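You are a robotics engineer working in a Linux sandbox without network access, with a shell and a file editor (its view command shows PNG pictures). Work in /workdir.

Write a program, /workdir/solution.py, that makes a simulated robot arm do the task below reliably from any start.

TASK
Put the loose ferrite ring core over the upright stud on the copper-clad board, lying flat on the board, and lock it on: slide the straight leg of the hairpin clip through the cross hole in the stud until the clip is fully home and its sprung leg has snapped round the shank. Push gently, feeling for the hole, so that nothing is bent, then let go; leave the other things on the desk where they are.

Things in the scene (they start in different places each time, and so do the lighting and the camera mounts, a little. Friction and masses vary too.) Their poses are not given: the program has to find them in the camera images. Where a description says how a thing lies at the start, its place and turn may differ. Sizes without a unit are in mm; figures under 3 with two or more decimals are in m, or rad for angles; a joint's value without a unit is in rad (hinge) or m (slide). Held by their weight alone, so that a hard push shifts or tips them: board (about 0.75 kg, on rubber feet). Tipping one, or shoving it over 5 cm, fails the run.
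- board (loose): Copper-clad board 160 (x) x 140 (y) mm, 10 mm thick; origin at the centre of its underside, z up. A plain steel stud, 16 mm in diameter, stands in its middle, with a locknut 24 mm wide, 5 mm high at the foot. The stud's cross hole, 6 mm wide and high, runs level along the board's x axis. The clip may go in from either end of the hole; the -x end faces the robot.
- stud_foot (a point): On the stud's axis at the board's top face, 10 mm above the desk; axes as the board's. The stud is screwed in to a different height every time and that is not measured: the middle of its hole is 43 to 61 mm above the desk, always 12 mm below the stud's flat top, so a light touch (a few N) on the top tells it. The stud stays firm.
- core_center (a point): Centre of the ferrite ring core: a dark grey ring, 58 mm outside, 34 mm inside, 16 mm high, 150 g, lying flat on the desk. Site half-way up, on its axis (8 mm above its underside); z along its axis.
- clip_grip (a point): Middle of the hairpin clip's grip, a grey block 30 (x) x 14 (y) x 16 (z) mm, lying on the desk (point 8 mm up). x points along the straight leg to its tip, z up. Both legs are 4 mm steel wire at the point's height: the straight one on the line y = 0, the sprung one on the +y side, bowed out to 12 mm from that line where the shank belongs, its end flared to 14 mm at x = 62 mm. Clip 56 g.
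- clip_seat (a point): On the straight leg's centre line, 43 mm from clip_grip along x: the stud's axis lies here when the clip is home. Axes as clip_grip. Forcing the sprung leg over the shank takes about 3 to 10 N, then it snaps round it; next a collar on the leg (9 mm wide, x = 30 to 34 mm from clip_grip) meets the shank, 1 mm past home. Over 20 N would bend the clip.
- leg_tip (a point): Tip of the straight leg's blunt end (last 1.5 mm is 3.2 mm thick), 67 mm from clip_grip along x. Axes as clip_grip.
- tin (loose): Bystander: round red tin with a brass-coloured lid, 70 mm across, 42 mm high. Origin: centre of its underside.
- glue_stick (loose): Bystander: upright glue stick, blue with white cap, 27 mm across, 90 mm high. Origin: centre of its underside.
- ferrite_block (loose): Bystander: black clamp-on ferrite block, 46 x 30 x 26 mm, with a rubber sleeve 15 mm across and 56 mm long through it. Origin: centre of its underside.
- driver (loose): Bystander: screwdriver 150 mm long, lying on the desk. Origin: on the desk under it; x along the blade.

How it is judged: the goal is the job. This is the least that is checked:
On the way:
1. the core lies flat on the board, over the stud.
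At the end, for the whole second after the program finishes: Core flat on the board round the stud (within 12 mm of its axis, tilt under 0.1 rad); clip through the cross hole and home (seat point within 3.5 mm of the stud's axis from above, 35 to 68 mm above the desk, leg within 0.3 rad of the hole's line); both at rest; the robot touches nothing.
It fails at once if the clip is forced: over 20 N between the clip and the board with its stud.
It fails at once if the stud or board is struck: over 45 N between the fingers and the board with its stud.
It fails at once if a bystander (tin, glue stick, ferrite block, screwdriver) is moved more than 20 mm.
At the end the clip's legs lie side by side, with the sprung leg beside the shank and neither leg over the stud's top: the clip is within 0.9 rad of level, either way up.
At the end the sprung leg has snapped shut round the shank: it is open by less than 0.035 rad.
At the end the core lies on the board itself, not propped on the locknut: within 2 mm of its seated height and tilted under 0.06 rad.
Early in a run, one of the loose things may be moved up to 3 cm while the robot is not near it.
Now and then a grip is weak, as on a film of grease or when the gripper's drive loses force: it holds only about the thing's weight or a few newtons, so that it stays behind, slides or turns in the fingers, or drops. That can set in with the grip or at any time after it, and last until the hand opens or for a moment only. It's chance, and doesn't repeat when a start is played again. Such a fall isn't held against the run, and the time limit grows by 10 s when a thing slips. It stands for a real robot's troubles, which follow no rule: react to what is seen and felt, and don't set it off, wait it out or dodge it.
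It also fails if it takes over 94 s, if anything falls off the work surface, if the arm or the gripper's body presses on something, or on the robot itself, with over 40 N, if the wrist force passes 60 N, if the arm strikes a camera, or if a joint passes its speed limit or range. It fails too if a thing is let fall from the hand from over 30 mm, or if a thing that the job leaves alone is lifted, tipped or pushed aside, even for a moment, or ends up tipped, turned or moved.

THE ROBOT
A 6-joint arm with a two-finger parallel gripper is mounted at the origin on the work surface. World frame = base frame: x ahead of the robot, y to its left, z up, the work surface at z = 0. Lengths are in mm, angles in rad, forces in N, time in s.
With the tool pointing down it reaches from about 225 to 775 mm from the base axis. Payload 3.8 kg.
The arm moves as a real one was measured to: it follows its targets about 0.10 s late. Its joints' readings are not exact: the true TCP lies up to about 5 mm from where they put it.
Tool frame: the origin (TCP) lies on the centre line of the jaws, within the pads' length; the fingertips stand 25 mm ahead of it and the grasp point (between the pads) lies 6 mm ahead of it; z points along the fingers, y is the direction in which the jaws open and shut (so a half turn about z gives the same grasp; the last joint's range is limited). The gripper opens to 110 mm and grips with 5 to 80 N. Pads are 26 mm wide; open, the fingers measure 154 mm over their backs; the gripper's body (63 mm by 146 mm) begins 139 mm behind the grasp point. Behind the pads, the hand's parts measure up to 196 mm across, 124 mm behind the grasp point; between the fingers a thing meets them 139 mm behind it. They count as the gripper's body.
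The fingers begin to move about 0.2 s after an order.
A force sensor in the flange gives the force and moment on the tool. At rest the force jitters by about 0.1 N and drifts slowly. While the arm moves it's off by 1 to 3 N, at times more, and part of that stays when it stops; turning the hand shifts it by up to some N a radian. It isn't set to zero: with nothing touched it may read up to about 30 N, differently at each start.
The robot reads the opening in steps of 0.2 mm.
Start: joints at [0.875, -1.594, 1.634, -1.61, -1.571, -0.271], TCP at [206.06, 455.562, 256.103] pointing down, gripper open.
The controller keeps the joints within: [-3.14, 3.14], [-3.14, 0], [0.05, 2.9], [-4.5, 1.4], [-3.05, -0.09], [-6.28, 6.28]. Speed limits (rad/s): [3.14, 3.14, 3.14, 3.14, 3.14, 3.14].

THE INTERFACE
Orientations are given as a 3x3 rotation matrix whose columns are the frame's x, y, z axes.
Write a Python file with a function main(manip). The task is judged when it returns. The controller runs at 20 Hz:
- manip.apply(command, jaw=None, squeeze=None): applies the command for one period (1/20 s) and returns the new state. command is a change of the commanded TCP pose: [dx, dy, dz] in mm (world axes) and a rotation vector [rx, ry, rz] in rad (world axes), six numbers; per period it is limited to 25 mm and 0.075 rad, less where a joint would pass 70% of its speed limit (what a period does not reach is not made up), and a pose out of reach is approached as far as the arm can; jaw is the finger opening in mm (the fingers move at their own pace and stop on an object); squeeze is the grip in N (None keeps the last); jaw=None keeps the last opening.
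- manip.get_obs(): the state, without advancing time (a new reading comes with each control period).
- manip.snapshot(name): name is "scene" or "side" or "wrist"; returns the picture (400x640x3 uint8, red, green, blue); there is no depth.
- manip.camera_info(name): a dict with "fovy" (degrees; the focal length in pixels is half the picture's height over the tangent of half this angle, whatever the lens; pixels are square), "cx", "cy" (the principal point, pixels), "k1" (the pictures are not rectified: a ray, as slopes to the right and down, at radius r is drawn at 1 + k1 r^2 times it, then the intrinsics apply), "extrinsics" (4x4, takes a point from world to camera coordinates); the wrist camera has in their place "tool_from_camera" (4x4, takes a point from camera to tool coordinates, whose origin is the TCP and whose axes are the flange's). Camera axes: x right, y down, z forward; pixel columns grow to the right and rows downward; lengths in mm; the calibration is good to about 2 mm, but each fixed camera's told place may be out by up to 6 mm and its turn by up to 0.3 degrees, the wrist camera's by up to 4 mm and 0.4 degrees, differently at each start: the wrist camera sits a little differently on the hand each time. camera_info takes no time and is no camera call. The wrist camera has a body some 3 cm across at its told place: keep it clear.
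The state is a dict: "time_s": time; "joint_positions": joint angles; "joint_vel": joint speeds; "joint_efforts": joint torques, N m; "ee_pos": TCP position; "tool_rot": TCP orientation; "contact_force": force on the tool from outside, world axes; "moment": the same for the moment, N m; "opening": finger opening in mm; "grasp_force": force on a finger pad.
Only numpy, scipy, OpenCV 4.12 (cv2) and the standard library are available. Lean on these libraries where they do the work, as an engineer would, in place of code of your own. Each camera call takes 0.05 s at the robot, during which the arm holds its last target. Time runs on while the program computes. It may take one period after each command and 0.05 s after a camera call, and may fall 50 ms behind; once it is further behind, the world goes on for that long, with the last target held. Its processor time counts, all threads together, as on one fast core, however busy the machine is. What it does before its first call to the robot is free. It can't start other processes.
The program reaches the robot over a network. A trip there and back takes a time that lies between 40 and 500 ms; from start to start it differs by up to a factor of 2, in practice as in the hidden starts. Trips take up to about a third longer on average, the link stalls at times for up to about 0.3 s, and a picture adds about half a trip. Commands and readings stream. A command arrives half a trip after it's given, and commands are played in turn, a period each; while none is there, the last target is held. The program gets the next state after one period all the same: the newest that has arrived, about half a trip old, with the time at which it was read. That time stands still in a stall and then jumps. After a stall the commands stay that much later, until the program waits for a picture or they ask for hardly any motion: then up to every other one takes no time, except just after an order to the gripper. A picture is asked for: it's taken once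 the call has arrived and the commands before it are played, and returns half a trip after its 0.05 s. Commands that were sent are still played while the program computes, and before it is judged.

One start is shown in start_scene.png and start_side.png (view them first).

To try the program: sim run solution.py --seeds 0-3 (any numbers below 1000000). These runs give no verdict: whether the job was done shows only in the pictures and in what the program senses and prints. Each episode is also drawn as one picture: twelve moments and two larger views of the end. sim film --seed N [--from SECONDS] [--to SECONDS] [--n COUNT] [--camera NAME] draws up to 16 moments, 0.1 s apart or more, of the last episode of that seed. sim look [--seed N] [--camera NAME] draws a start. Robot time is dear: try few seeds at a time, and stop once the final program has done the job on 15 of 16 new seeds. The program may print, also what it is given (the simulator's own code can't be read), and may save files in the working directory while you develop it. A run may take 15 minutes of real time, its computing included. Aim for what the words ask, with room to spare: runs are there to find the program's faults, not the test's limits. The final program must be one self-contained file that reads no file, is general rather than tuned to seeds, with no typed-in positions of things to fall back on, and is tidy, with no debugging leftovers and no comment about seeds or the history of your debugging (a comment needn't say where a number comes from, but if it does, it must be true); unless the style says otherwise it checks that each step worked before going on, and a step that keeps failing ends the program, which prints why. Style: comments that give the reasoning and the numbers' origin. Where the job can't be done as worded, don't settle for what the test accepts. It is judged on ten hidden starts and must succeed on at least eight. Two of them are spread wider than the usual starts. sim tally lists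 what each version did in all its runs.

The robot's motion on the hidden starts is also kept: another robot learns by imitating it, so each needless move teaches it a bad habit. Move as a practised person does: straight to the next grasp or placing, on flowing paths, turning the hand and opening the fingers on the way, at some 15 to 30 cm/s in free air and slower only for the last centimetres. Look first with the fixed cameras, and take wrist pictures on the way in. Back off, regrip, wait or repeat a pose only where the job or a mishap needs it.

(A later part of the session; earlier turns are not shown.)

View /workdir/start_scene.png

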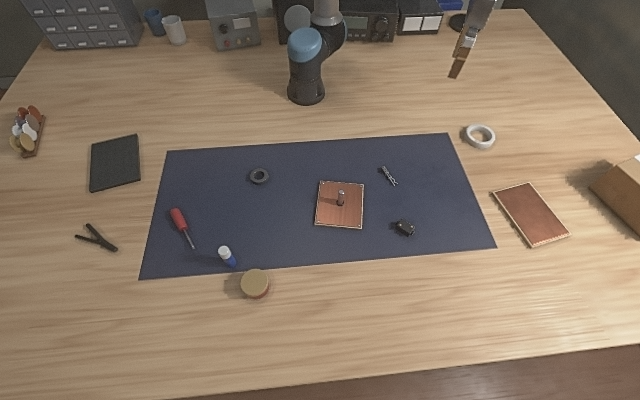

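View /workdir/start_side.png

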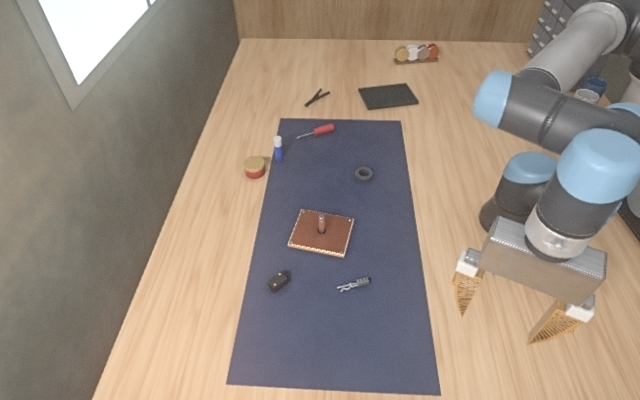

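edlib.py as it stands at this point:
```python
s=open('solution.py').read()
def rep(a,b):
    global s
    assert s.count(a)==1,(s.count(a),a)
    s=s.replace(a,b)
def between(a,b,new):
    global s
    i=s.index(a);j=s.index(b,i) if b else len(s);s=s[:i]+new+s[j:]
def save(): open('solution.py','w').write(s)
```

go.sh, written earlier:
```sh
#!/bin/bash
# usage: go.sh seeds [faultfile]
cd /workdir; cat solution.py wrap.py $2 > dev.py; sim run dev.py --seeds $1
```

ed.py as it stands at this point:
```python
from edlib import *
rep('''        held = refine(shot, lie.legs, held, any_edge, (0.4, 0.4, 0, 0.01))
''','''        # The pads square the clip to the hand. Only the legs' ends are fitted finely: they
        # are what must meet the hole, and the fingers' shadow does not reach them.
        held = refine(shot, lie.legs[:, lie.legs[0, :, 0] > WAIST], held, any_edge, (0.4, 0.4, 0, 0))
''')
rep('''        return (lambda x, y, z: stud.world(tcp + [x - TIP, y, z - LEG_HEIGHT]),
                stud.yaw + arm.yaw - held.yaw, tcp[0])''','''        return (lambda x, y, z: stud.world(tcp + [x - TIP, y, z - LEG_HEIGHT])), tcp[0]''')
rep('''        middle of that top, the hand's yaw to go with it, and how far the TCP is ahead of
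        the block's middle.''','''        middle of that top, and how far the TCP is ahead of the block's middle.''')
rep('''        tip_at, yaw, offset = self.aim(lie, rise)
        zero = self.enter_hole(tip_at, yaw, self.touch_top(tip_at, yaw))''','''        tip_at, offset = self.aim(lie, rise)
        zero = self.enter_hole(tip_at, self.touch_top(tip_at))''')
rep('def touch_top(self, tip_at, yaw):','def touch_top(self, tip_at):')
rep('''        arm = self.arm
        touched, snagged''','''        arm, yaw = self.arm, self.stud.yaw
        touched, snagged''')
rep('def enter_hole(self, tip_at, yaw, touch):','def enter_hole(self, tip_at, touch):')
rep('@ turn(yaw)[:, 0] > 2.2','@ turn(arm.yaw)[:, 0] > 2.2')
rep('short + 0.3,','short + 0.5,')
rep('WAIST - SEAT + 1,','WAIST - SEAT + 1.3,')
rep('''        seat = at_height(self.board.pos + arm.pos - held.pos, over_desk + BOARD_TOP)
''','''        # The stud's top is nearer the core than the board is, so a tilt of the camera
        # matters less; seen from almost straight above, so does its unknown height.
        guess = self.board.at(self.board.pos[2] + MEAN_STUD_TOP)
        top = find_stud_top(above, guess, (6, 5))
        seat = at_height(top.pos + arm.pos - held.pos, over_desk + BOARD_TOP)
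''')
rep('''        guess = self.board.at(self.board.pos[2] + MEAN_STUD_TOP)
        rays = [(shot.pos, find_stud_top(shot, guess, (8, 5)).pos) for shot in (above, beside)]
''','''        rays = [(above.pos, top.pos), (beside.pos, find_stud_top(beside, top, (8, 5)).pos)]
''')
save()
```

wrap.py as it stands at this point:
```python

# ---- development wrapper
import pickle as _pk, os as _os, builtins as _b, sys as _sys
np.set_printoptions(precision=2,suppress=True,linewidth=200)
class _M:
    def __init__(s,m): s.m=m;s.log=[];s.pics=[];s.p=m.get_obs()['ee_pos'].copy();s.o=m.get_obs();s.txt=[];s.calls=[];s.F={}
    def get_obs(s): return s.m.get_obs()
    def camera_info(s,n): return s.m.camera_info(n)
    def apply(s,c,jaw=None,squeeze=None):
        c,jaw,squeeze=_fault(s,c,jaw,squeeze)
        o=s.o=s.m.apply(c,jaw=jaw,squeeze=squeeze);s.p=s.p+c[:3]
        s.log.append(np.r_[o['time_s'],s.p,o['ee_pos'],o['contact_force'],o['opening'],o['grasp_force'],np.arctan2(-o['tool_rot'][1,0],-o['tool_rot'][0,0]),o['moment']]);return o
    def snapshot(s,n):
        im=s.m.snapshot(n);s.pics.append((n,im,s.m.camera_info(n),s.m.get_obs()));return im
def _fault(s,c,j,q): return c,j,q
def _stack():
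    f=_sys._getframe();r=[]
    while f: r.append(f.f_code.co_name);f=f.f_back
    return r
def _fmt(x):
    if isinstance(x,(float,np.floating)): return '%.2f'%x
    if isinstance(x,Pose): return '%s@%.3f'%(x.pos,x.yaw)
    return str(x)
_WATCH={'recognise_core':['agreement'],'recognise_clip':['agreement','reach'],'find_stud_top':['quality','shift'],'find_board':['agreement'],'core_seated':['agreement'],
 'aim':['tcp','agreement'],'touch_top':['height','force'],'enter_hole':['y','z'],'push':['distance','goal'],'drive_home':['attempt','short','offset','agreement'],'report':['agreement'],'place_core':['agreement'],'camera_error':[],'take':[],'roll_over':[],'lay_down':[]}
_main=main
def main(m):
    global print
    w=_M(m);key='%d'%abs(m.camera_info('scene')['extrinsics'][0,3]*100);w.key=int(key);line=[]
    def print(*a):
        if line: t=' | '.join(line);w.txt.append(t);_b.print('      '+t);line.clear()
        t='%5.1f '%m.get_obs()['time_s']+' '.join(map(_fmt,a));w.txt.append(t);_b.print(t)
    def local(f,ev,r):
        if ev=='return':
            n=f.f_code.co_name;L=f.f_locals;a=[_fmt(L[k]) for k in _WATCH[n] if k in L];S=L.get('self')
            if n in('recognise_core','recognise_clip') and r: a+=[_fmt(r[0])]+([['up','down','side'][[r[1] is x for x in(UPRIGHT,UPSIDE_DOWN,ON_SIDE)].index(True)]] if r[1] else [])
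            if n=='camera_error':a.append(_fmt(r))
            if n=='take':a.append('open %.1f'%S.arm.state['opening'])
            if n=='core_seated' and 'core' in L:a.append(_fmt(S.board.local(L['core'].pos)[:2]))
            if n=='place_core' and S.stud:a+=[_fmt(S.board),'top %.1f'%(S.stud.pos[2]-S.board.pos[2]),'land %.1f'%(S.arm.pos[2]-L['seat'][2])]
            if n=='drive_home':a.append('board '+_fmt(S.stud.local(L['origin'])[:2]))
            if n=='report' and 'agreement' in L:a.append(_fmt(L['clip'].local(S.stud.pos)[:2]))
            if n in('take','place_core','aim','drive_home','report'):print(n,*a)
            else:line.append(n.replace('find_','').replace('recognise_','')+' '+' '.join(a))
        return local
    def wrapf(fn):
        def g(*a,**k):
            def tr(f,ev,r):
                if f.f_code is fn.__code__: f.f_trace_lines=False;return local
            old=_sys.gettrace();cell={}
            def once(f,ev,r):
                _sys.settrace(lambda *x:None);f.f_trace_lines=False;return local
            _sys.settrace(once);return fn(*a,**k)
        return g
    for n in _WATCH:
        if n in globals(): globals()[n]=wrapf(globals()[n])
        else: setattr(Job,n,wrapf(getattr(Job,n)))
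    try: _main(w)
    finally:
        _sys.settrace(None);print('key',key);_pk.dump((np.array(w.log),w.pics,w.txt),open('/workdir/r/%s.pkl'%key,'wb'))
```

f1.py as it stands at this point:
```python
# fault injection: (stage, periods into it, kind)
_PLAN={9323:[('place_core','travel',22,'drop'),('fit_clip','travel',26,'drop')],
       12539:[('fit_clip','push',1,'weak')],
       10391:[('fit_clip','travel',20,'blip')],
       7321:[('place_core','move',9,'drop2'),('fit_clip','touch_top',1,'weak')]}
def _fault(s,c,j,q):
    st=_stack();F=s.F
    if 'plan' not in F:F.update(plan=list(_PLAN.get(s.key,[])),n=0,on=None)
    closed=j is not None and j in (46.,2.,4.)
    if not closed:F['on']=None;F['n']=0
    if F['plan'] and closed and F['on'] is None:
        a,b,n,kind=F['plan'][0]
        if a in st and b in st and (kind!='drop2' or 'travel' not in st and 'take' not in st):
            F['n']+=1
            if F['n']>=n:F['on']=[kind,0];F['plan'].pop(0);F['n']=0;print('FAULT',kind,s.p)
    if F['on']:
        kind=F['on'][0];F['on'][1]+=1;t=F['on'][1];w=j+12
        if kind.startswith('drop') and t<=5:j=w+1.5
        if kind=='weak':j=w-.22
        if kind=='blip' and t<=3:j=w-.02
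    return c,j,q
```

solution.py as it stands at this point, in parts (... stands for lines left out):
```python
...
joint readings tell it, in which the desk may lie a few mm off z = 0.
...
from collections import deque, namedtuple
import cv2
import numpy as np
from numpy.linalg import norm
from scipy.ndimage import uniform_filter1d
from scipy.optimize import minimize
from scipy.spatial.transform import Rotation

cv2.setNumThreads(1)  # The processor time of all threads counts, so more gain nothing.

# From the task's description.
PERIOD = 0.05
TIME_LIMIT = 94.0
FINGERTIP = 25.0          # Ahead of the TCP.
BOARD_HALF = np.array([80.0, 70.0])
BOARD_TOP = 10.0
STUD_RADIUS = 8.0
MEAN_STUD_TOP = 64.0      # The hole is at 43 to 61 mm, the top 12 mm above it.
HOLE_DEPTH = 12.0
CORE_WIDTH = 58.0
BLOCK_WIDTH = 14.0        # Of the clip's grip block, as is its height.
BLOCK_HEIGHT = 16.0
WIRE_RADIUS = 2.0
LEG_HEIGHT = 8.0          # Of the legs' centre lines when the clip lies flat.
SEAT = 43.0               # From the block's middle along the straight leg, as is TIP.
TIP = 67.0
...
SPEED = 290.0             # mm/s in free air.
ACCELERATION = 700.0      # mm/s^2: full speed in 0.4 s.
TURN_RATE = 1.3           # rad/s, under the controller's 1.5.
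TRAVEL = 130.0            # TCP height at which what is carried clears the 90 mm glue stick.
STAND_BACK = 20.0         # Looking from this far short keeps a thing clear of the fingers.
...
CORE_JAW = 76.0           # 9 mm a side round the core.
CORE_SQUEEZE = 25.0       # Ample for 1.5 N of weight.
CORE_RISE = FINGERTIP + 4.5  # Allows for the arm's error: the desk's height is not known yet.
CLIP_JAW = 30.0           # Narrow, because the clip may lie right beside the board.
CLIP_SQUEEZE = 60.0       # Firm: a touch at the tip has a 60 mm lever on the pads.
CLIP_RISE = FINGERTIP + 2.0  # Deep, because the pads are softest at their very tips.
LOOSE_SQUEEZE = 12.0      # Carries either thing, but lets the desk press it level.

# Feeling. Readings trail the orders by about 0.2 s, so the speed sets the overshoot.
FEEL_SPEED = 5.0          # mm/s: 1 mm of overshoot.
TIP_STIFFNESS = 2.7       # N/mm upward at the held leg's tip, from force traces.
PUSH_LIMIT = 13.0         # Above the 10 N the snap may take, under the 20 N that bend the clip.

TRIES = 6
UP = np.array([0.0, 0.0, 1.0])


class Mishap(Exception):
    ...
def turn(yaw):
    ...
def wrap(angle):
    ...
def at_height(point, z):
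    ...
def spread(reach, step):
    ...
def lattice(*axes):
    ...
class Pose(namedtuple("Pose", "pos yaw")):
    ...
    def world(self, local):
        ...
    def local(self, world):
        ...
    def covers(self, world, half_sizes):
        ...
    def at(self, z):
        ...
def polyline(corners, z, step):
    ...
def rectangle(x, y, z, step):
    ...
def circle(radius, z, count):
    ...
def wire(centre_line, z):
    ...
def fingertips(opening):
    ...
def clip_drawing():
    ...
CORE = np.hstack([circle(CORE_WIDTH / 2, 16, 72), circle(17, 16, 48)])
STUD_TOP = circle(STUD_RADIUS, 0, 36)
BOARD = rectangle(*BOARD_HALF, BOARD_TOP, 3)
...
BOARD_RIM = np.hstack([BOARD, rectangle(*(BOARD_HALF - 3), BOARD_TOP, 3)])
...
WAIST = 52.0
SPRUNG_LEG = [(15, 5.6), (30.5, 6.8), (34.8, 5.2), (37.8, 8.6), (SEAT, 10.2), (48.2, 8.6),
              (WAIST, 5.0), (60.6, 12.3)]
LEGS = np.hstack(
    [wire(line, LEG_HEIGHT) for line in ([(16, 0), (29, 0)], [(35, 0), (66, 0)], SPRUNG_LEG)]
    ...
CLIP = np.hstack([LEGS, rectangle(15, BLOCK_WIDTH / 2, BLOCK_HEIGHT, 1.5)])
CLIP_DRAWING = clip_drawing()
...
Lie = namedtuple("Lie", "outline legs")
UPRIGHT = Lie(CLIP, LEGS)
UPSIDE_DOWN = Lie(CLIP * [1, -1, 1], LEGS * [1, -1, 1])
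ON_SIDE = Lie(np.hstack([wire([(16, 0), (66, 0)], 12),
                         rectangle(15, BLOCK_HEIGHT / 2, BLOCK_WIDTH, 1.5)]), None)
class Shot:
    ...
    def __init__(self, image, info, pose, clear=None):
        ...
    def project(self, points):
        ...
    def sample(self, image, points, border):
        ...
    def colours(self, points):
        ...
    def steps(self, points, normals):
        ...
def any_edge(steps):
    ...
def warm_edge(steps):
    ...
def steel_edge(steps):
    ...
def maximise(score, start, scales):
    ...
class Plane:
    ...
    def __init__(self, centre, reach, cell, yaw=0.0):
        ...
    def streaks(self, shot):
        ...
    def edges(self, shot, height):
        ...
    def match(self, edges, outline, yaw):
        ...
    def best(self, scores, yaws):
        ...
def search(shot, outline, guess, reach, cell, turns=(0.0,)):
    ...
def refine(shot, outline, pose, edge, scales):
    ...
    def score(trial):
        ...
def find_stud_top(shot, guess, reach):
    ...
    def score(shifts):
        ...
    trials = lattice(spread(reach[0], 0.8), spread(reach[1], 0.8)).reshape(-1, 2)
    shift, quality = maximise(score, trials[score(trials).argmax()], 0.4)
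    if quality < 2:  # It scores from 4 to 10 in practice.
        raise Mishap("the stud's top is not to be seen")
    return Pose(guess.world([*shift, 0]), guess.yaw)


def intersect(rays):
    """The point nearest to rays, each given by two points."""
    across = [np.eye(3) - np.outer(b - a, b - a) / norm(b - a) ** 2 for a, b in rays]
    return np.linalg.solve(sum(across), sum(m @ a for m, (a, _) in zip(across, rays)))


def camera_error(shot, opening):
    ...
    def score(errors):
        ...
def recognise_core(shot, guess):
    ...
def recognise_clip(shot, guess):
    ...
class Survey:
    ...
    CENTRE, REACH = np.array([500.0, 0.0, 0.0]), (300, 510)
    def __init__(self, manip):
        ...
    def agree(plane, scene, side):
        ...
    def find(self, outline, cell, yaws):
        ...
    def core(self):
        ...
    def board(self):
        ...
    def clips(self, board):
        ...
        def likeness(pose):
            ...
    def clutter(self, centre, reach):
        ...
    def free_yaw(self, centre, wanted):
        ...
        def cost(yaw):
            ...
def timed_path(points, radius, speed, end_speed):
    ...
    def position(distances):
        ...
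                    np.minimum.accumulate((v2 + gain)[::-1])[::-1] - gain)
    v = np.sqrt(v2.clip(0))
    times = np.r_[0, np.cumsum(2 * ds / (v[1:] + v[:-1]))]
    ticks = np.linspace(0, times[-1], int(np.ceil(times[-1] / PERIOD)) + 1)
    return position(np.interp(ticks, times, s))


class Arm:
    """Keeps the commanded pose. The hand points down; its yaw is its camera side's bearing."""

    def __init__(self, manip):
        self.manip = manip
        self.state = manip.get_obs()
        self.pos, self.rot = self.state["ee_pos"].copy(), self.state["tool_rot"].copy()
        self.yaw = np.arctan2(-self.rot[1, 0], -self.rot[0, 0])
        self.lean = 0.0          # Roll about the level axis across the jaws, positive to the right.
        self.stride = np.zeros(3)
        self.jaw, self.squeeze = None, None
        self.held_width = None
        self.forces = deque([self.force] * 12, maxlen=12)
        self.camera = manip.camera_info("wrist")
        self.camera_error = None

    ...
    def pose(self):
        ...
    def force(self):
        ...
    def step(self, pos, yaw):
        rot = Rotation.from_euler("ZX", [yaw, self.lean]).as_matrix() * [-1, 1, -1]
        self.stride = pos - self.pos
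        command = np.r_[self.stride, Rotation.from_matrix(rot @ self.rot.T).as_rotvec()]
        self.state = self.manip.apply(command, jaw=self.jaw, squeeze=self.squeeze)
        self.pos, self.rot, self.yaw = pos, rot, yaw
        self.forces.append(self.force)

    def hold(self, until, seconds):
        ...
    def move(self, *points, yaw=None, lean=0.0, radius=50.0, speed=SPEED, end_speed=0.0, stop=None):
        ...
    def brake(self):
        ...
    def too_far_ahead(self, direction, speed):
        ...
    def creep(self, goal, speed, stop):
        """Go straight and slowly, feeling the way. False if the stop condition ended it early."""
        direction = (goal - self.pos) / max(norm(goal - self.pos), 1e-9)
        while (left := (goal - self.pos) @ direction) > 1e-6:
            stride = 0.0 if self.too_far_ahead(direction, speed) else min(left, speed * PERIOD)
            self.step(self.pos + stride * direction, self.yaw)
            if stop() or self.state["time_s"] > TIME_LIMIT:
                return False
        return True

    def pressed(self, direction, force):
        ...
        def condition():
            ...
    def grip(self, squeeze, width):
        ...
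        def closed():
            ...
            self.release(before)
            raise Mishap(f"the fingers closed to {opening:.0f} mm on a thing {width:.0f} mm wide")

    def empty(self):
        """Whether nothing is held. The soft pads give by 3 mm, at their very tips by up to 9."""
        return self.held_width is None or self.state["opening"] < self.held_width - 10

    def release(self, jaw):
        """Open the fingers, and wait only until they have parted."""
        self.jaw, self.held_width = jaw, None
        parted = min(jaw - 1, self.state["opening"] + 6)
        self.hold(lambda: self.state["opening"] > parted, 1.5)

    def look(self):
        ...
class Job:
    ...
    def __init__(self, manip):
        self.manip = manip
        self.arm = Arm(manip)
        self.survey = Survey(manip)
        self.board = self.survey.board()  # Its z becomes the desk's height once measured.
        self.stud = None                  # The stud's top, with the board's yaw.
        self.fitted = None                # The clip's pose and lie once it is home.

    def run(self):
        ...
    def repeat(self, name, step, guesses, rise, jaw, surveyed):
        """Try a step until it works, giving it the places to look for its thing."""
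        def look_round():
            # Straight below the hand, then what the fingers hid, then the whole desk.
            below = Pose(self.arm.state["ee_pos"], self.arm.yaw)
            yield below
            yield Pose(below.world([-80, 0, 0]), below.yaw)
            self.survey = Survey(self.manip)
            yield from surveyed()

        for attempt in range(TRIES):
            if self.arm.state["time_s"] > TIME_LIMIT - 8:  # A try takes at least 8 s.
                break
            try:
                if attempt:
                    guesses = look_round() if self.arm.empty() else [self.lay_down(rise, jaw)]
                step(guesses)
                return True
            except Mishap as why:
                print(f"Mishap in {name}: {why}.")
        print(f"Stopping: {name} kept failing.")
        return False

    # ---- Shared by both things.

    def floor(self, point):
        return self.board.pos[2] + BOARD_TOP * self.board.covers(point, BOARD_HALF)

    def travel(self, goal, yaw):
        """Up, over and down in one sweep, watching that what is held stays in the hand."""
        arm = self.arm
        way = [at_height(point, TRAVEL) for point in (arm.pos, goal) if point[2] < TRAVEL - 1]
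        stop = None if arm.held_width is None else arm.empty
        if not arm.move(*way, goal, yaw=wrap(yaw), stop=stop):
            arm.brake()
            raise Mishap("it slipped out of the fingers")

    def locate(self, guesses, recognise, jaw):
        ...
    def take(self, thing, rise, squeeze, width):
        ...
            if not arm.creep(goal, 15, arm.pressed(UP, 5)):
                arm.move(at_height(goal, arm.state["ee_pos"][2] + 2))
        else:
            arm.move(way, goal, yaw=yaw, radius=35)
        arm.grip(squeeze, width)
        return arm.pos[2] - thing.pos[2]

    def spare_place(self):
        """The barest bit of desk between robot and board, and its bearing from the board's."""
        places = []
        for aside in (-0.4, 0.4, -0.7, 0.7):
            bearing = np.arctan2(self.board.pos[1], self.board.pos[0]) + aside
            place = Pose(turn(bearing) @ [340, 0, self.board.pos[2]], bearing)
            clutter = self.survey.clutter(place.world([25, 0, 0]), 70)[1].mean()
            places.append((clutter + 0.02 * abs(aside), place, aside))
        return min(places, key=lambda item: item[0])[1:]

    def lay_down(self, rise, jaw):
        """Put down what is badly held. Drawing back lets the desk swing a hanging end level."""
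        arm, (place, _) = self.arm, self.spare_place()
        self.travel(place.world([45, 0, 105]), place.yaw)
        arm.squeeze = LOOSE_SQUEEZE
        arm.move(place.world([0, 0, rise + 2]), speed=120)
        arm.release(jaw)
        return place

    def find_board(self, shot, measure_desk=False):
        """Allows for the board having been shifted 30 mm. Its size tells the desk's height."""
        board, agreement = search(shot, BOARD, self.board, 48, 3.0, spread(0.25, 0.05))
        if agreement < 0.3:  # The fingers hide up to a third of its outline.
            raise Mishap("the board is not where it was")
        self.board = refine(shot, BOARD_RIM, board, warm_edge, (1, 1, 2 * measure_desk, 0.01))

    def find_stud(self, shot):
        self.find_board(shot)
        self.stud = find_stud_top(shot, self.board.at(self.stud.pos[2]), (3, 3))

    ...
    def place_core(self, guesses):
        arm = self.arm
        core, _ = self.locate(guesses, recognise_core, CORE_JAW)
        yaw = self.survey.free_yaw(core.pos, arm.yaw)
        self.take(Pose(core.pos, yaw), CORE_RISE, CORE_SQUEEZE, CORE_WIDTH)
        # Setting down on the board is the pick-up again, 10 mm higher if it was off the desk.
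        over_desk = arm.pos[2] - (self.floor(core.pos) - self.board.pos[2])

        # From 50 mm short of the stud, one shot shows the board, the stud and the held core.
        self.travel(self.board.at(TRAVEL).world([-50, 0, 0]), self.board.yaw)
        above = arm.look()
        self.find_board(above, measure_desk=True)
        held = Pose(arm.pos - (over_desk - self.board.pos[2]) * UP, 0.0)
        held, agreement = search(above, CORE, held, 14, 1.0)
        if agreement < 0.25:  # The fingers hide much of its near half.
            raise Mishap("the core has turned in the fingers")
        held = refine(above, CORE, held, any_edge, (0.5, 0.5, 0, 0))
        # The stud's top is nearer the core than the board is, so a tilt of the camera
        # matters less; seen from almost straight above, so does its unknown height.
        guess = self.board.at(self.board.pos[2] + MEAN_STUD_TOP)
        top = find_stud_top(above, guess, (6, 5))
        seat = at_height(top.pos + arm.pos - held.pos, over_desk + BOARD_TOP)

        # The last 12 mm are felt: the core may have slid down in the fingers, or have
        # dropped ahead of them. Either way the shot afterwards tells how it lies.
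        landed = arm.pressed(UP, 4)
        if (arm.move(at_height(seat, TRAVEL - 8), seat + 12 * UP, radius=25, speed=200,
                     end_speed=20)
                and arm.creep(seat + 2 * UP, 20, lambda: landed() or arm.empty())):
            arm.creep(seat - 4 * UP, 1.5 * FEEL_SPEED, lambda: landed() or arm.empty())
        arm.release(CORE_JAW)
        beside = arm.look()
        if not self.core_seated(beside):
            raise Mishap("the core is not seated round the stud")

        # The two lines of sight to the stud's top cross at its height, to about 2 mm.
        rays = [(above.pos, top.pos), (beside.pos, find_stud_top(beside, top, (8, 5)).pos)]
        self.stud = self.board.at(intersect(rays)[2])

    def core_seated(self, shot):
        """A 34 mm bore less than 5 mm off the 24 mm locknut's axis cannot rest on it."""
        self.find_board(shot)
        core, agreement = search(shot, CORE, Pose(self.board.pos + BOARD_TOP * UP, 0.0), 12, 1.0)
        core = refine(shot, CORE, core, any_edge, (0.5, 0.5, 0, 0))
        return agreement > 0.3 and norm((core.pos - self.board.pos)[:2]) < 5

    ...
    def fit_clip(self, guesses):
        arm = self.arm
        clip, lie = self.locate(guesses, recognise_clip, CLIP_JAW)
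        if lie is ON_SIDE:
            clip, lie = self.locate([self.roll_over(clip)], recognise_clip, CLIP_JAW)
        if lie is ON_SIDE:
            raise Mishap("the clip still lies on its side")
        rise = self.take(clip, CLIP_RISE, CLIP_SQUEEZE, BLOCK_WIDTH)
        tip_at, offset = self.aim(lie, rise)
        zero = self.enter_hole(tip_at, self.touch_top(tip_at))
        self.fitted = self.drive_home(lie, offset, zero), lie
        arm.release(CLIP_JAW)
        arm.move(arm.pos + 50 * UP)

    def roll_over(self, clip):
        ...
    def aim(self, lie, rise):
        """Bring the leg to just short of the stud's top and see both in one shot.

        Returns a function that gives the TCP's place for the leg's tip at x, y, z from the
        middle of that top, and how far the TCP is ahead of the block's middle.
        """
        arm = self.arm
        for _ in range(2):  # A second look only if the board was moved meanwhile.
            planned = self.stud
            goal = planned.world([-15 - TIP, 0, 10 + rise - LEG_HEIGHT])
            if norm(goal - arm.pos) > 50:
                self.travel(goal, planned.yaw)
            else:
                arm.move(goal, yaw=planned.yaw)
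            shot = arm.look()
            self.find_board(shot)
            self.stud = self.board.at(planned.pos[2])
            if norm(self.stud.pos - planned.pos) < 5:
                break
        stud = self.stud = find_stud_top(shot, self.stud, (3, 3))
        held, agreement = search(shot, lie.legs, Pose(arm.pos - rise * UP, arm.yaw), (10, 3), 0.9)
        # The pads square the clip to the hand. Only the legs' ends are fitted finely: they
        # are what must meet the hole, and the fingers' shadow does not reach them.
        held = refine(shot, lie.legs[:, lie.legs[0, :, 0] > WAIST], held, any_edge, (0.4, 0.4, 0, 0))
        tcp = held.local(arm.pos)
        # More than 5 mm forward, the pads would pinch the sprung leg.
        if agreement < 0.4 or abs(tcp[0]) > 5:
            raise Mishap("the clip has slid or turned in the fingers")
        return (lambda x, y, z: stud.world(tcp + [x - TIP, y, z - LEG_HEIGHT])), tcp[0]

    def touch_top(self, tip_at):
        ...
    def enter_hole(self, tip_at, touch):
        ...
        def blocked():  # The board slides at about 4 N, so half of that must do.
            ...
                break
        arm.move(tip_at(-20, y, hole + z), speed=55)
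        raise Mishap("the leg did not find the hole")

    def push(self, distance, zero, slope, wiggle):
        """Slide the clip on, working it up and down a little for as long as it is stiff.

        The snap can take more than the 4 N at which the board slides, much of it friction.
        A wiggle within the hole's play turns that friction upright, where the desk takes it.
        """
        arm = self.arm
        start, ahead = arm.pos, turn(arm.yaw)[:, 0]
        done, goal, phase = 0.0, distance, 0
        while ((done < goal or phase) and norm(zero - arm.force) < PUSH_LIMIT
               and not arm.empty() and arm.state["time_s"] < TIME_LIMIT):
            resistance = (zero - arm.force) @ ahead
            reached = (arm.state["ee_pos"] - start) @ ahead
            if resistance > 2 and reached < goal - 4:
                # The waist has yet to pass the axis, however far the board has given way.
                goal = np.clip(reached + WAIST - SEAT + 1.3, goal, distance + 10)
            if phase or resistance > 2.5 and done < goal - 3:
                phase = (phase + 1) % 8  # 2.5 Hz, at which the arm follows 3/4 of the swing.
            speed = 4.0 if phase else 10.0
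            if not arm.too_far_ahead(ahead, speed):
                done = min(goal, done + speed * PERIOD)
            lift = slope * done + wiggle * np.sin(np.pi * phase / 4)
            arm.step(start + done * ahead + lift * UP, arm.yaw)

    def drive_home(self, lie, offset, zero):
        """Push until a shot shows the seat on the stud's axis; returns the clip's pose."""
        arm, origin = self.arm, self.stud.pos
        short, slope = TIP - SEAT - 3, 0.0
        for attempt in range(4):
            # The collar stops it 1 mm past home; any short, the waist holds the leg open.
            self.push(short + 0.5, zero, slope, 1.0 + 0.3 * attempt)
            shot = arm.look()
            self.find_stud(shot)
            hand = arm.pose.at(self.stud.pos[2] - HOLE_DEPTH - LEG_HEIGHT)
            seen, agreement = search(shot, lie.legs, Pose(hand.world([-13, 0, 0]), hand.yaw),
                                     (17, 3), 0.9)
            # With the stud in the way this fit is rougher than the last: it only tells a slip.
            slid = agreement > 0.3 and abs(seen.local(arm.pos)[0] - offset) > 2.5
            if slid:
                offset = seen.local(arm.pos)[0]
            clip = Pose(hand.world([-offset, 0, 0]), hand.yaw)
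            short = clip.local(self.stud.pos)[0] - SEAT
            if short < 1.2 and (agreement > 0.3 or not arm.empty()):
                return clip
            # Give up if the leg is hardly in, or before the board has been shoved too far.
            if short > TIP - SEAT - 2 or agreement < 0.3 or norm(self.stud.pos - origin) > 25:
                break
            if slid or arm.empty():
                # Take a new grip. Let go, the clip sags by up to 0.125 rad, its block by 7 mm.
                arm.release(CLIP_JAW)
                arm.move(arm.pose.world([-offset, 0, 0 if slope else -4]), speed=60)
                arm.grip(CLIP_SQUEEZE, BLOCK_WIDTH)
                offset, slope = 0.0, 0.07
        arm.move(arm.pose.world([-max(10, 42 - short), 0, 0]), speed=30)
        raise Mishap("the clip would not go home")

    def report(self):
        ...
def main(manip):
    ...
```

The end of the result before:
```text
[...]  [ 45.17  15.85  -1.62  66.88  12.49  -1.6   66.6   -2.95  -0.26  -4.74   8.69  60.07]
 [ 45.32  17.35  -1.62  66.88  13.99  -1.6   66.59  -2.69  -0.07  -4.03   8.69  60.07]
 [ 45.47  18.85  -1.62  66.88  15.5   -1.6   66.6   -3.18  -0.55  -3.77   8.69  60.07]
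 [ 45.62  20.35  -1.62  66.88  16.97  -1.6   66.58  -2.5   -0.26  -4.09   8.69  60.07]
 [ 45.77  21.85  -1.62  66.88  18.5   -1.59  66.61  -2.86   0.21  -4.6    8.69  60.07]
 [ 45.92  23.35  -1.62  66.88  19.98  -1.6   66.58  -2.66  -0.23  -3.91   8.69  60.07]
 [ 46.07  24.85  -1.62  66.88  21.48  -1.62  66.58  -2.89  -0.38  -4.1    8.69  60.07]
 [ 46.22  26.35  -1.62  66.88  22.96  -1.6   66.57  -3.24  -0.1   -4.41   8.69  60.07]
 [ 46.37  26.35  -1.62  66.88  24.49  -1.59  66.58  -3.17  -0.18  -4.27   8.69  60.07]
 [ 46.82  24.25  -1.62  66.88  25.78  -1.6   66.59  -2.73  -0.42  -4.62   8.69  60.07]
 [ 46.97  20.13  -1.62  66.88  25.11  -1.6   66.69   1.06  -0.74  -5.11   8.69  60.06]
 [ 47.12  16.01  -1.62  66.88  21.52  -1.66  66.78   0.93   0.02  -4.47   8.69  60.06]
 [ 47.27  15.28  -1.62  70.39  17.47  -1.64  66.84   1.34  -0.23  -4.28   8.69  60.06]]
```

```bash
cd /workdir; cat > ed.py <<'E'
from edlib import *
rep('''TIME_LIMIT = 94.0
''','')
rep('''TIP_STIFFNESS = 2.7       # N/mm upward at the held leg's tip, from force traces.
''','')
rep('TRIES = 6','TRIES = 8')
rep('''        self.forces = deque([self.force] * 12, maxlen=12)
''','''        self.recent = deque([self.state] * 60, maxlen=60)  # The last 3 s of readings.
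''')
rep('''        self.forces.append(self.force)
''','''        self.recent.append(self.state)

    def trace(self, key, count):
        """The last readings of one kind, oldest first."""
        return np.array([state[key] for state in self.recent][-count:])
''')
between('        direction = (goal - self.pos) / max','    def grip(','''        length = norm(goal - self.pos)
        direction = (goal - self.pos) / max(length, 1e-9)
        for _ in range(round((length / speed + 3) / PERIOD)):  # 3 s to spare for stalls.
            left = (goal - self.pos) @ direction
            if left < 1e-6:
                return True
            stride = 0.0 if self.too_far_ahead(direction, speed) else min(left, speed * PERIOD)
            self.step(self.pos + stride * direction, self.yaw)
            if stop():
                break
        return False

    def pressed(self, direction, force):
        """A stop condition: a push in this direction, of this force, from now on.

        The sensor's zero wanders by a newton or two as the arm moves, but slowly. So half
        of the force must have come in the last 0.4 s, unless it is beyond all doubt.
        """
        zero = self.force

        def condition():
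            total = (self.force - zero) @ direction
            lately = (self.force - self.trace("contact_force", 9)[0]) @ direction
            return (total > force and lately > force / 2) or total > force + 4

        return condition

''')
rep('''    def release(self, jaw):''','''    def weak(self):
        """Whether the pads' force has stayed well under the order for 0.3 s."""
        return self.trace("grasp_force", 6).max() < 0.7 * self.squeeze

    def release(self, jaw):''')
rep('''def intersect(rays):''','''def intersect(rays):''')
rep('''class Arm:''','''def contact_height(heights, forces):
    """Where a falling tip first touched: the knee of the best flat-then-rising line.

    Returns that height and the stiffness beyond it. The stiffness has to be fitted too:
    force traces show from 1 to 3 N/mm at the leg's tip, depending on the grip.
    """
    fits = []
    for knee in np.arange(heights.min() + 0.3, heights.max(), 0.05):
        terms = np.c_[np.ones(len(heights)), np.maximum(knee - heights, 0)]
        line = np.linalg.lstsq(terms, forces, rcond=None)[0]
        fits.append((norm(terms @ line - forces), knee, line[1]))
    return min(fits)[1:]


class Arm:''')
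between('''        self.fitted = None ''','    def run(','''        self.picked_at = None             # Where the thing in the hand was taken from.
        self.grasp = None                 # The TCP's place in the frame of the held clip.
        self.fitted = None                # The clip's pose and lie once it is home.

''')
between('        for attempt in range(TRIES):','            try:','        for attempt in range(TRIES):\n')
between('    def travel(','    def spare_place','''    def travel(self, goal, yaw, firm=False):
        """Up, over and down in one sweep, watching what is held and, if asked, how firmly."""
        arm = self.arm
        way = [at_height(point, TRAVEL) for point in (arm.pos, goal) if point[2] < TRAVEL - 1]

        def trouble():
            return arm.held_width is not None and (arm.empty() or (firm and arm.weak()))

        if not arm.move(*way, goal, yaw=wrap(yaw), stop=trouble):
            arm.brake()
            raise Mishap("it slipped out of the fingers" if arm.empty() else "the grip has weakened")

    def locate(self, guesses, recognise, jaw):
        """Look at each guess in turn; returns what the recogniser made of the thing."""
        arm = self.arm
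        arm.jaw, arm.held_width = jaw, None
        for guess in guesses:
            # What was let go just now is still between the fingers, and is seen from there.
            between = (arm.pos[2] < 50 and arm.pose.covers(guess.pos, 3)
                       and arm.state["opening"] > jaw - 20)
            for _ in range(3):
                guess = guess.at(self.floor(guess.pos))
                if not between:
                    self.travel(guess.at(TRAVEL).world([-STAND_BACK, 0, 0]), guess.yaw)
                found = recognise(arm.look(), guess)
                if found:
                    pose, (off, turned) = found[0], (7, 0.2) if between else (50, 0.7)
                    if (guess.covers(pose.pos, off) and abs(wrap(pose.yaw - guess.yaw)) < turned
                            and self.floor(pose.pos) == guess.pos[2]):
                        return found
                    guess = pose  # Seen too far aslant, or at the wrong height, to grasp by.
                elif not between:
                    break
                between = False
        raise Mishap("it is not to be seen")

    def take(self, thing, rise, squeeze, width):
        """Grasp a thing; returns the TCP's true rise over it."""
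        arm, goal = self.arm, thing.pos + rise * UP
        way, yaw = goal + 60 * UP, arm.yaw + wrap(thing.yaw - arm.yaw)
        if arm.pos[2] < goal[2] + 17:
            arm.move(goal, yaw=yaw, speed=40)
        elif self.board.covers(goal, BOARD_HALF + arm.jaw / 2 + 2):
            # A finger may come down on the board's edge or the core, so feel the way.
            arm.move(way, goal + 17 * UP, yaw=yaw, radius=25, end_speed=15)
            if not arm.creep(goal, 15, arm.pressed(UP, 5)):
                arm.move(at_height(goal, arm.state["ee_pos"][2] + 2))
        else:
            arm.move(way, goal, yaw=yaw, radius=35)
        self.picked_at = Pose(thing.pos, yaw)
        arm.grip(squeeze, width)
        return arm.pos[2] - thing.pos[2]

''')
between('    def lay_down(','    def find_board','''    def lay_down(self, rise, jaw):
        """Put down what is badly held: back where it was if the hand has hardly left there."""
        arm, place = self.arm, self.picked_at
        if not place.covers(arm.pos, 30) or self.board.covers(place.pos, BOARD_HALF + 30):
            place = self.spare_place()[0]
            # Drawing back on the way down lets the desk swing a hanging end level.
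            self.travel(place.world([45, 0, 105]), place.yaw)
        arm.squeeze = LOOSE_SQUEEZE
        arm.move(place.world([0, 0, rise + 2]), yaw=place.yaw, speed=120)
        arm.release(jaw)
        return place

''')
rep('''        yaw = self.survey.free_yaw(core.pos, arm.yaw)
''','''        yaw = self.survey.free_yaw(core.pos, arm.yaw) if arm.pos[2] > 50 else arm.yaw
''')
rep('''        if agreement < 0.25:  # The fingers hide much of its near half.
            raise Mishap("the core has turned in the fingers")''','''        if arm.empty() or agreement < 0.3:  # The fingers hide much of its near half.
            raise Mishap("the core no longer lies level in the fingers")''')
rep('''        arm.release(CORE_JAW)
        beside = arm.look()
        if not self.core_seated(beside):
            raise Mishap("the core is not seated round the stud")
''','''        felt_board = not arm.empty() and arm.state["ee_pos"][2] < seat[2] + 2
        arm.release(CORE_JAW)
        beside = arm.look()
        # A 34 mm bore under 5 mm off the 24 mm locknut's axis cannot rest on it. If it was
        # not felt to reach the board, leave room for the picture's error too.
        if self.core_offset(beside) > (5.0 if felt_board else 3.5):
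            raise Mishap("the core is not seated round the stud")
''')
between('    def core_seated','        self.find_board(shot)','''    def core_offset(self, shot):
        """How far the core lies from the stud's axis; infinite if it is not there."""
''')
rep('return agreement > 0.3 and norm((core.pos - self.board.pos)[:2]) < 5','return norm((core.pos - self.board.pos)[:2]) if agreement > 0.35 else np.inf')
between('''        rise = self.take(clip, CLIP_RISE''','        arm.release(CLIP_JAW)','''        self.aim(lie, self.take(clip, CLIP_RISE, CLIP_SQUEEZE, BLOCK_WIDTH))
        zero = self.enter_hole(self.touch_top())
        self.fitted = self.drive_home(lie, zero), lie
''')
between('    def aim(','        arm = self.arm','''    def tip_at(self, x, y, z):
        """The TCP's place that puts the held leg's tip at x, y, z from the stud top's middle."""
        return self.stud.world(self.grasp + [x - TIP, y, z - LEG_HEIGHT])

    def aim(self, lie, rise):
        """Bring the leg to just short of the stud's top and measure both in one shot."""
''')
rep('self.travel(goal, planned.yaw)','self.travel(goal, planned.yaw, firm=True)')
rep('stud = self.stud = find_stud_top','self.stud = find_stud_top')
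between('        tcp = held.local(arm.pos)','    def push(','''        self.grasp = held.local(arm.pos)
        # More than 5 mm forward, the pads would pinch the sprung leg.
        if arm.empty() or agreement < 0.4 or abs(self.grasp[0]) > 5:
            raise Mishap("the clip has slid or turned in the fingers")

    def touch_top(self):
        """Lower the leg on to the stud; returns the z, as tip_at takes it, at which they met.

        With the tip 2 mm short of the axis, the sprung leg's end passes beside the stud.
        """
        arm, tip_at = self.arm, self.tip_at
        touched, snagged = arm.pressed(UP, 2.3), arm.pressed(-turn(arm.yaw)[:, 0], 3)
        if not arm.move(tip_at(-2, 0, 9), tip_at(-2, 0, 6.5), yaw=self.stud.yaw, radius=4, speed=45,
                        end_speed=2 * FEEL_SPEED, stop=snagged):
            arm.move(tip_at(-15, 0, 10))
            raise Mishap("the clip droops and met the stud's side")
        if arm.creep(tip_at(-2, 0, 5), 2 * FEEL_SPEED, touched):
            arm.creep(tip_at(-2, 0, -6), FEEL_SPEED, lambda: touched() or arm.weak())
        # Two readings more, which are on their way already, lengthen the ramp.
        arm.hold(lambda: False, 2 * PERIOD)
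        heights = arm.trace("ee_pos", 60)[:, 2] - tip_at(0, 0, 0)[2]
        near = heights < heights[-1] + 6.5
        touch, stiffness = contact_height(heights[near], arm.trace("contact_force", 60)[near, 2])
        if stiffness < 0.6 or stiffness * (touch - heights[-1]) < 1.5:
            raise Mishap("the leg gave way on the stud's top")
        # 5 mm at the tip is a tilt of 0.08 rad; the hole takes 2 in 16, which is 0.125.
        if abs(touch - WIRE_RADIUS) > 5:
            raise Mishap("the clip is tilted in the fingers")
        return touch

    def enter_hole(self, touch):
        """Go down the stud's side and feel for the hole; returns the force sensor's zero.

        It ends with the tip 3 mm past the axis, just before the sprung leg meets the shank.
        """
        arm, tip_at, hole = self.arm, self.tip_at, touch - WIRE_RADIUS - HOLE_DEPTH
        way = [tip_at(-3, 0, touch + 1.5), tip_at(-12, 0, touch + 1.5)]

        def blocked():  # The board slides at 3.5 to 5 N, so less than that must do.
            return (zero - arm.force) @ turn(arm.yaw)[:, 0] > 2.2 or arm.empty() or arm.weak()

        # The leg passes from 1 mm off, so steps of 1.6 mm leave no gaps.
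        for y, z in ((0, 0), (0, -1.6), (0, 1.6), (1.4, 0), (-1.4, 0)):
            arm.move(*way, tip_at(-12, y, hole + z), tip_at(-10, y, hole + z), radius=3, speed=55,
                     end_speed=8)
            zero = np.median(arm.trace("contact_force", 12), axis=0)
            if (arm.creep(tip_at(-5, y, hole + z), 8, blocked)
                    and arm.creep(tip_at(3, y, hole + z), 16, blocked)):
                return zero
            arm.move(tip_at(-12, y, hole + z), speed=55)
            if arm.empty() or arm.weak():
                raise Mishap("the grip gave way at the hole")
            self.find_stud(arm.look())  # Each miss nudges the board.
            way = []
        raise Mishap("the leg did not find the hole")

''')
rep('''        while ((done < goal or phase) and norm(zero - arm.force) < PUSH_LIMIT
               and not arm.empty() and arm.state["time_s"] < TIME_LIMIT):
''','''        for _ in range(round(10 / PERIOD)):  # It takes about 3 s.
            if (done >= goal and not phase) or norm(zero - arm.force) > PUSH_LIMIT or arm.empty():
                return
''')
rep('def drive_home(self, lie, offset, zero):','def drive_home(self, lie, zero):')
rep('''        short, slope = TIP - SEAT - 3, 0.0
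''','''        short, offset, slope = TIP - SEAT - 3, self.grasp[0], 0.0
''')
rep('more than the 4 N at which the board slides, much of it friction','more than it takes to slide the board, much of it in friction')
rep('''            if slid or arm.empty():''','''            if slid or arm.empty() or arm.weak():''')
save()
E
python3 ed.py
python3 - <<'E'
s=open('wrap.py').read()
s=s.replace("'core_seated'","'core_offset'").replace("'aim':['tcp','agreement'],'touch_top':['height','force']","'aim':['agreement'],'touch_top':['touch','stiffness']").replace("            if n=='take'","            if n=='aim':a.append(_fmt(S.grasp))\n            if n=='take'")
open('wrap.py','w').write(s)
E
cat > t11.py <<'E'
from solution import *
import pickle
for k,ts in (('9323',(34.7,45.1,55.5,66)),('10391',(15.3,25.4,35.5,54.9)),('7321',(24.4,33.9))):
    L,P,T=pickle.load(open('r/%s.pkl'%k,'rb'))
    for t in ts:
        A=L[(L[:,0]>t-.06)&(L[:,0]<t+3.3)];z0=A[1,6]-8;A=A[:A[:int(2.9*20),3].argmin()+1] 
        i=np.nonzero(np.diff(A[:,3])>.01)[0];A=A[:i[0]+3] if len(i) else A
        h=A[:,6]-z0;n=h<h[-1]+6.5;print(k,t,np.round(contact_height(h[n],A[n,9]),2),round(h[-1],1))
E
python3 t11.py; cat > f2.py <<'E'
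_PLAN={9323:[('fit_clip','travel',14,'drop')],
       12539:[('fit_clip','push',1,'weak')],
       10391:[('fit_clip','travel',2,'weak'),('fit_clip','enter_hole',25,'drop')],
       7321:[('place_core','travel',3,'drop'),('fit_clip','touch_top',1,'drop')]}
E
sed -n '/^def _fault/,$p' f1.py | sed 's/w-.22/w-.1/' > fl.py; cat fl.py >> f2.py; ./go.sh 5-8 f2.py
```

```text
9323 34.7 [0.47 0.05] -6.0
9323 45.1 [-1.72  0.89] -5.4
9323 55.5 [-3.16  0.51] -5.9
9323 66 [-1.02  0.83] -5.4
10391 15.3 [-0.68  0.03] -5.9
10391 25.4 [-4.89  0.29] -5.9
10391 35.5 [1.51 0.74] -3.9
10391 54.9 [1.38 0.86] -1.5
7321 24.4 [-4.79 -0.14] -6.0
7321 33.9 [1.63 3.45] 0.2
seed 5: ran (41.06 s, 1.62 s of it while the program computed)
  peaks (forces smoothed over 0.04 s; joint_speed as a share of its limit): {'wrist_N': 11.36, 'joint_speed': 0.41}
  printed:
          camera_error [ 3.13  0.06 -2.17] | core 0.91 [ 440.09 -100.55    0.  ]@-0.200
      5.1 take open 55.4
          board 0.75 | stud_top 7.93 [ 2.09 -0.43] | board 0.45 | core_offset 0.69 [-0.47  1.67] | stud_top 8.21 [ 2.58 -1.88]
      9.6 place_core 0.45 [677.8   17.46   2.13]@-0.176 top 57.1 land -0.2
          clip 0.72 48 [416.93 371.22   2.13]@0.062 up
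     13.7 take open 11.4
     14.3 FAULT drop [433.94 339.18 128.89]
     15.1 aim None
     15.1 Mishap in fitting the clip: it slipped out of the fingers.
          clip 0.68 120 [498.53 149.51   2.13]@0.489 up
     18.5 take open 11.4
          board 0.67 | stud_top 9.52 [-0.5  0.1]
     20.4 aim 0.73 [ 1.38 -0.03 27.  ]
          touch_top 0.25 -0.13
     22.2 Mishap in fitting the clip: the leg gave way on the stud's top.
          lay_down  | clip 0.69 48 [ 315.13 -124.38    2.13]@-0.352 up
     26.1 take open 11.4
     26.6 aim [ 1.38 -0.03 27.  ]
     26.6 Mishap in fitting the clip: it slipped out of the fingers.
          clip 0.74 48 [ 314.26 -123.73    2.13]@-0.347 up
     29.0 take open 8.9
          board 0.69 | stud_top 9.41 [-0.51  0.06]
     31.3 aim 0.74 [ 0.72  0.31 27.  ]
          touch_top 1.63 0.92 | enter_hole 0 0 | push 21.50 24.01 | board 0.48 | stud_top 5.72 [ 0.16 -0.63]
     38.4 drive_home 0 0.03 0.72 0.57 board [-3.05  1.81]
          board 0.58 | stud_top 4.17 [ 0.18 -0.66]
     39.7 Done: the core is seated and the clip is home.
     39.7 report 0.45 [43.2  -5.95]
     39.7 key 9323
seed 6: ran (27.27 s, 0.63 s of it while the program computed)
  peaks (forces smoothed over 0.04 s; joint_speed as a share of its limit): {'wrist_N': 15.19, 'joint_speed': 0.3}
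  printed:
          camera_error [-0.23  0.27  0.91] | core 0.90 [456.39 410.28   0.  ]@-0.100
      4.0 take open 55.4
          board 0.71 | stud_top 6.51 [-1.5   0.35] | board 0.56 | core_offset 0.62 [-1.3   2.85] | stud_top 8.23 [-3.29 -1.3 ]
      9.1 place_core 0.60 [565.74  53.13   3.43]@-0.090 top 73.0 land -1.4
          clip 0.72 48 [ 602.91 -187.88    3.43]@-0.680 up
     12.5 take open 11.4
          board 0.96 | stud_top 9.36 [-0.55 -0.54]
     14.7 aim 0.59 [ 0.14 -0.39 27.  ]
          touch_top 1.84 2.85 | enter_hole 0 0
     18.2 FAULT weak [501.61  59.78  83.26]
          push 21.50 31.50 | board 0.56 | stud_top 5.44 [-0.66 -0.87] | push 1.93 1.93 | board 0.60 | stud_top 6.27 [-0.79 -0.71]
     24.5 drive_home 1 -0.45 0.00 0.45 board [0.15 1.1 ]
          board 0.71 | stud_top 6.93 [-0.59 -0.77]
     25.9 Done: the core is seated and the clip is home.
     25.9 report 0.54 [42.55 -1.73]
     25.9 key 12539
seed 7: ran (47.5 s, 1.62 s of it while the program computed)
  peaks (forces smoothed over 0.04 s; joint_speed as a share of its limit): {'wrist_N': 16.45, 'joint_speed': 0.41}
  printed:
          camera_error [-0.51 -1.79 -0.97] | core 0.94 [396.92 278.22   0.  ]@-0.300
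      4.3 take open 55.4
          board 0.71 | stud_top 7.17 [-0.03 -0.31] | board 0.54 | core_offset 0.58 [0.53 1.45] | stud_top 8.08 [ 1.37 -1.85]
      8.8 place_core 0.53 [572.53 102.92   3.2 ]@-0.224 top 59.7 land -1.0
          clip 0.71 48 [ 644.54 -192.98    3.2 ]@-0.004 up
     12.7 take open 11.4
     12.7 FAULT weak [ 644.54 -192.98   31.58]
     13.2 aim None
     13.2 Mishap in fitting the clip: the grip has weakened.
          lay_down  | clip 0.66 48 [ 644.09 -192.5     3.2 ]@-0.005 up
     15.6 take open 8.9
          board 0.86 | stud_top 8.99 [-0.18 -0.04]
     18.1 aim 0.72 [ 0.   -0.51 27.  ]
          touch_top 1.95 0.96
     21.3 FAULT drop [501.85 120.59  69.83]
          enter_hole 0 0 | push 21.50 21.50 | board 0.64 | stud_top 9.43 [-0.23  0.01]
     23.1 drive_home 0 19.62 0.00 0.11 board [-0.12  0.58]
     23.1 Mishap in fitting the clip: the clip would not go home.
          clip 0.55 120 [464.42 115.47  13.2 ]@0.154 up | clip 0.69 48 [464.13 117.52   3.2 ]@0.138 up
     27.3 take open 9.3
          board 0.86 | stud_top 9.07 [-0.14 -0.1 ]
     28.9 aim 0.67 [ 1.23 -1.51 27.  ]
          touch_top -4.49 0.11
     31.7 Mishap in fitting the clip: the leg gave way on the stud's top.
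          lay_down  | clip 0.62 48 [332.67 -75.12   3.2 ]@-0.212 up
     35.5 take open 8.7
          board 0.86 | stud_top 9.13 [-0.19 -0.1 ]
     37.7 aim 0.71 [-0.21 -0.63 27.  ]
          touch_top 4.01 0.67 | enter_hole 0 0 | push 21.50 24.00 | board 0.57 | stud_top 6.54 [-0.48 -0.03]
     44.7 drive_home 0 -1.08 -0.21 0.56 board [-1.92  1.46]
          board 0.68 | stud_top 5.17 [-0.28 -0.21]
     46.1 Done: the core is seated and the clip is home.
     46.1 report 0.50 [41.54 -1.49]
     46.1 key 10391
seed 8: ran (71.38 s, 2.05 s of it while the program computed)
  peaks (forces smoothed over 0.04 s; joint_speed as a share of its limit): {'wrist_N': 16.21, 'joint_speed': 0.46}
  printed:
          camera_error [-0.68 -1.99  0.48] | core 0.92 [ 489.58 -114.78    0.  ]@0.300
      5.3 take open 54.8
      5.4 FAULT drop [ 489.58 -114.78   32.81]
      6.2 place_core
      6.2 Mishap in placing the core: it slipped out of the fingers.
          core 0.76 [ 487.8  -109.43    0.  ]@0.300
      8.4 take open 54.6
          board 0.69 | stud_top 7.14 [-1.3   1.32] | board 0.56 | core_offset 0.61 [-0.35  2.02] | stud_top 4.54 [-2.64 -0.88]
     12.6 place_core 0.56 [548.5  111.09   0.83]@0.276 top 71.7 land -1.0
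          clip 0.69 48 [359.85 405.86   0.83]@0.049 up
     16.3 take open 11.4
          board 0.89 | stud_top 10.10 [-0.64  0.65]
     18.6 aim 0.70 [-0.22 -0.12 27.  ]
     18.6 FAULT drop [469.62  88.71 101.56]
          touch_top 9.39 -0.01
     19.3 Mishap in fitting the clip: the leg gave way on the stud's top.
          clip 0.47 120 [454.96  67.07  10.83]@0.742 up | clip 0.68 48 [454.31  68.21   0.83]@0.735 up
     23.2 take open 11.4
          board 0.90 | stud_top 10.21 [-0.62  0.52]
     24.6 aim 0.63 [ 2.32 -1.3  27.  ]
          touch_top -4.91 0.14
     27.5 Mishap in fitting the clip: the leg gave way on the stud's top.
          lay_down  | clip 0.63 48 [333.84 -68.39   0.83]@-0.198 up
     31.0 take open 11.4
          board 0.92 | stud_top 10.14 [-0.68  0.59]
     32.9 aim 0.69 [ 0.06 -0.3  27.  ]
          touch_top 0.56 -0.07
     34.5 Mishap in fitting the clip: the leg gave way on the stud's top.
          lay_down  | clip 0.64 48 [333.33 -67.01   0.83]@-0.196 up
     38.0 take open 11.4
          board 0.91 | stud_top 10.09 [-0.7   0.59]
     40.0 aim 0.69 [ 0.29 -0.1  27.  ]
          touch_top 0.38 -0.08
     41.8 Mishap in fitting the clip: the leg gave way on the stud's top.
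          lay_down  | clip 0.63 48 [333.21 -67.07   0.83]@-0.204 up
     45.2 take open 11.4
          board 0.91 | stud_top 10.08 [-0.63  0.61]
     47.1 aim 0.69 [ 0.22 -0.25 27.  ]
          touch_top 0.69 -0.06
     48.8 Mishap in fitting the clip: the leg gave way on the stud's top.
          lay_down  | clip 0.63 48 [333.21 -67.14   0.83]@-0.196 up
     52.3 take open 11.4
          board 0.91 | stud_top 10.10 [-0.68  0.57]
     54.2 aim 0.69 [ 0.24 -0.16 27.  ]
          touch_top 0.44 -0.06
     55.9 Mishap in fitting the clip: the leg gave way on the stud's top.
          lay_down  | clip 0.63 48 [333.06 -67.94   0.83]@-0.186 up
     59.4 take open 11.4
          board 0.91 | stud_top 10.16 [-0.68  0.56]
     61.2 aim 0.69 [ 0.09 -0.34 27.  ]
          touch_top 0.59 -0.04
     62.9 Mishap in fitting the clip: the leg gave way on the stud's top.
          lay_down  | clip 0.64 48 [333.3  -67.08   0.83]@-0.192 up
     66.3 take open 11.4
          board 0.90 | stud_top 10.11 [-0.65  0.55]
     68.3 aim 0.70 [ 0.17 -0.2  27.  ]
          touch_top 0.36 -0.09
     70.0 Mishap in fitting the clip: the leg gave way on the stud's top.
     70.0 Stopping: fitting the clip kept failing.
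     70.0 key 7321
seed 5 drawn, picture: /workdir/pics/film_48_5.png
seed 6 drawn, picture: /workdir/pics/film_48_6.png
seed 7 drawn, picture: /workdir/pics/film_48_7.png
seed 8 drawn, picture: /workdir/pics/film_48_8.png
4 run
```

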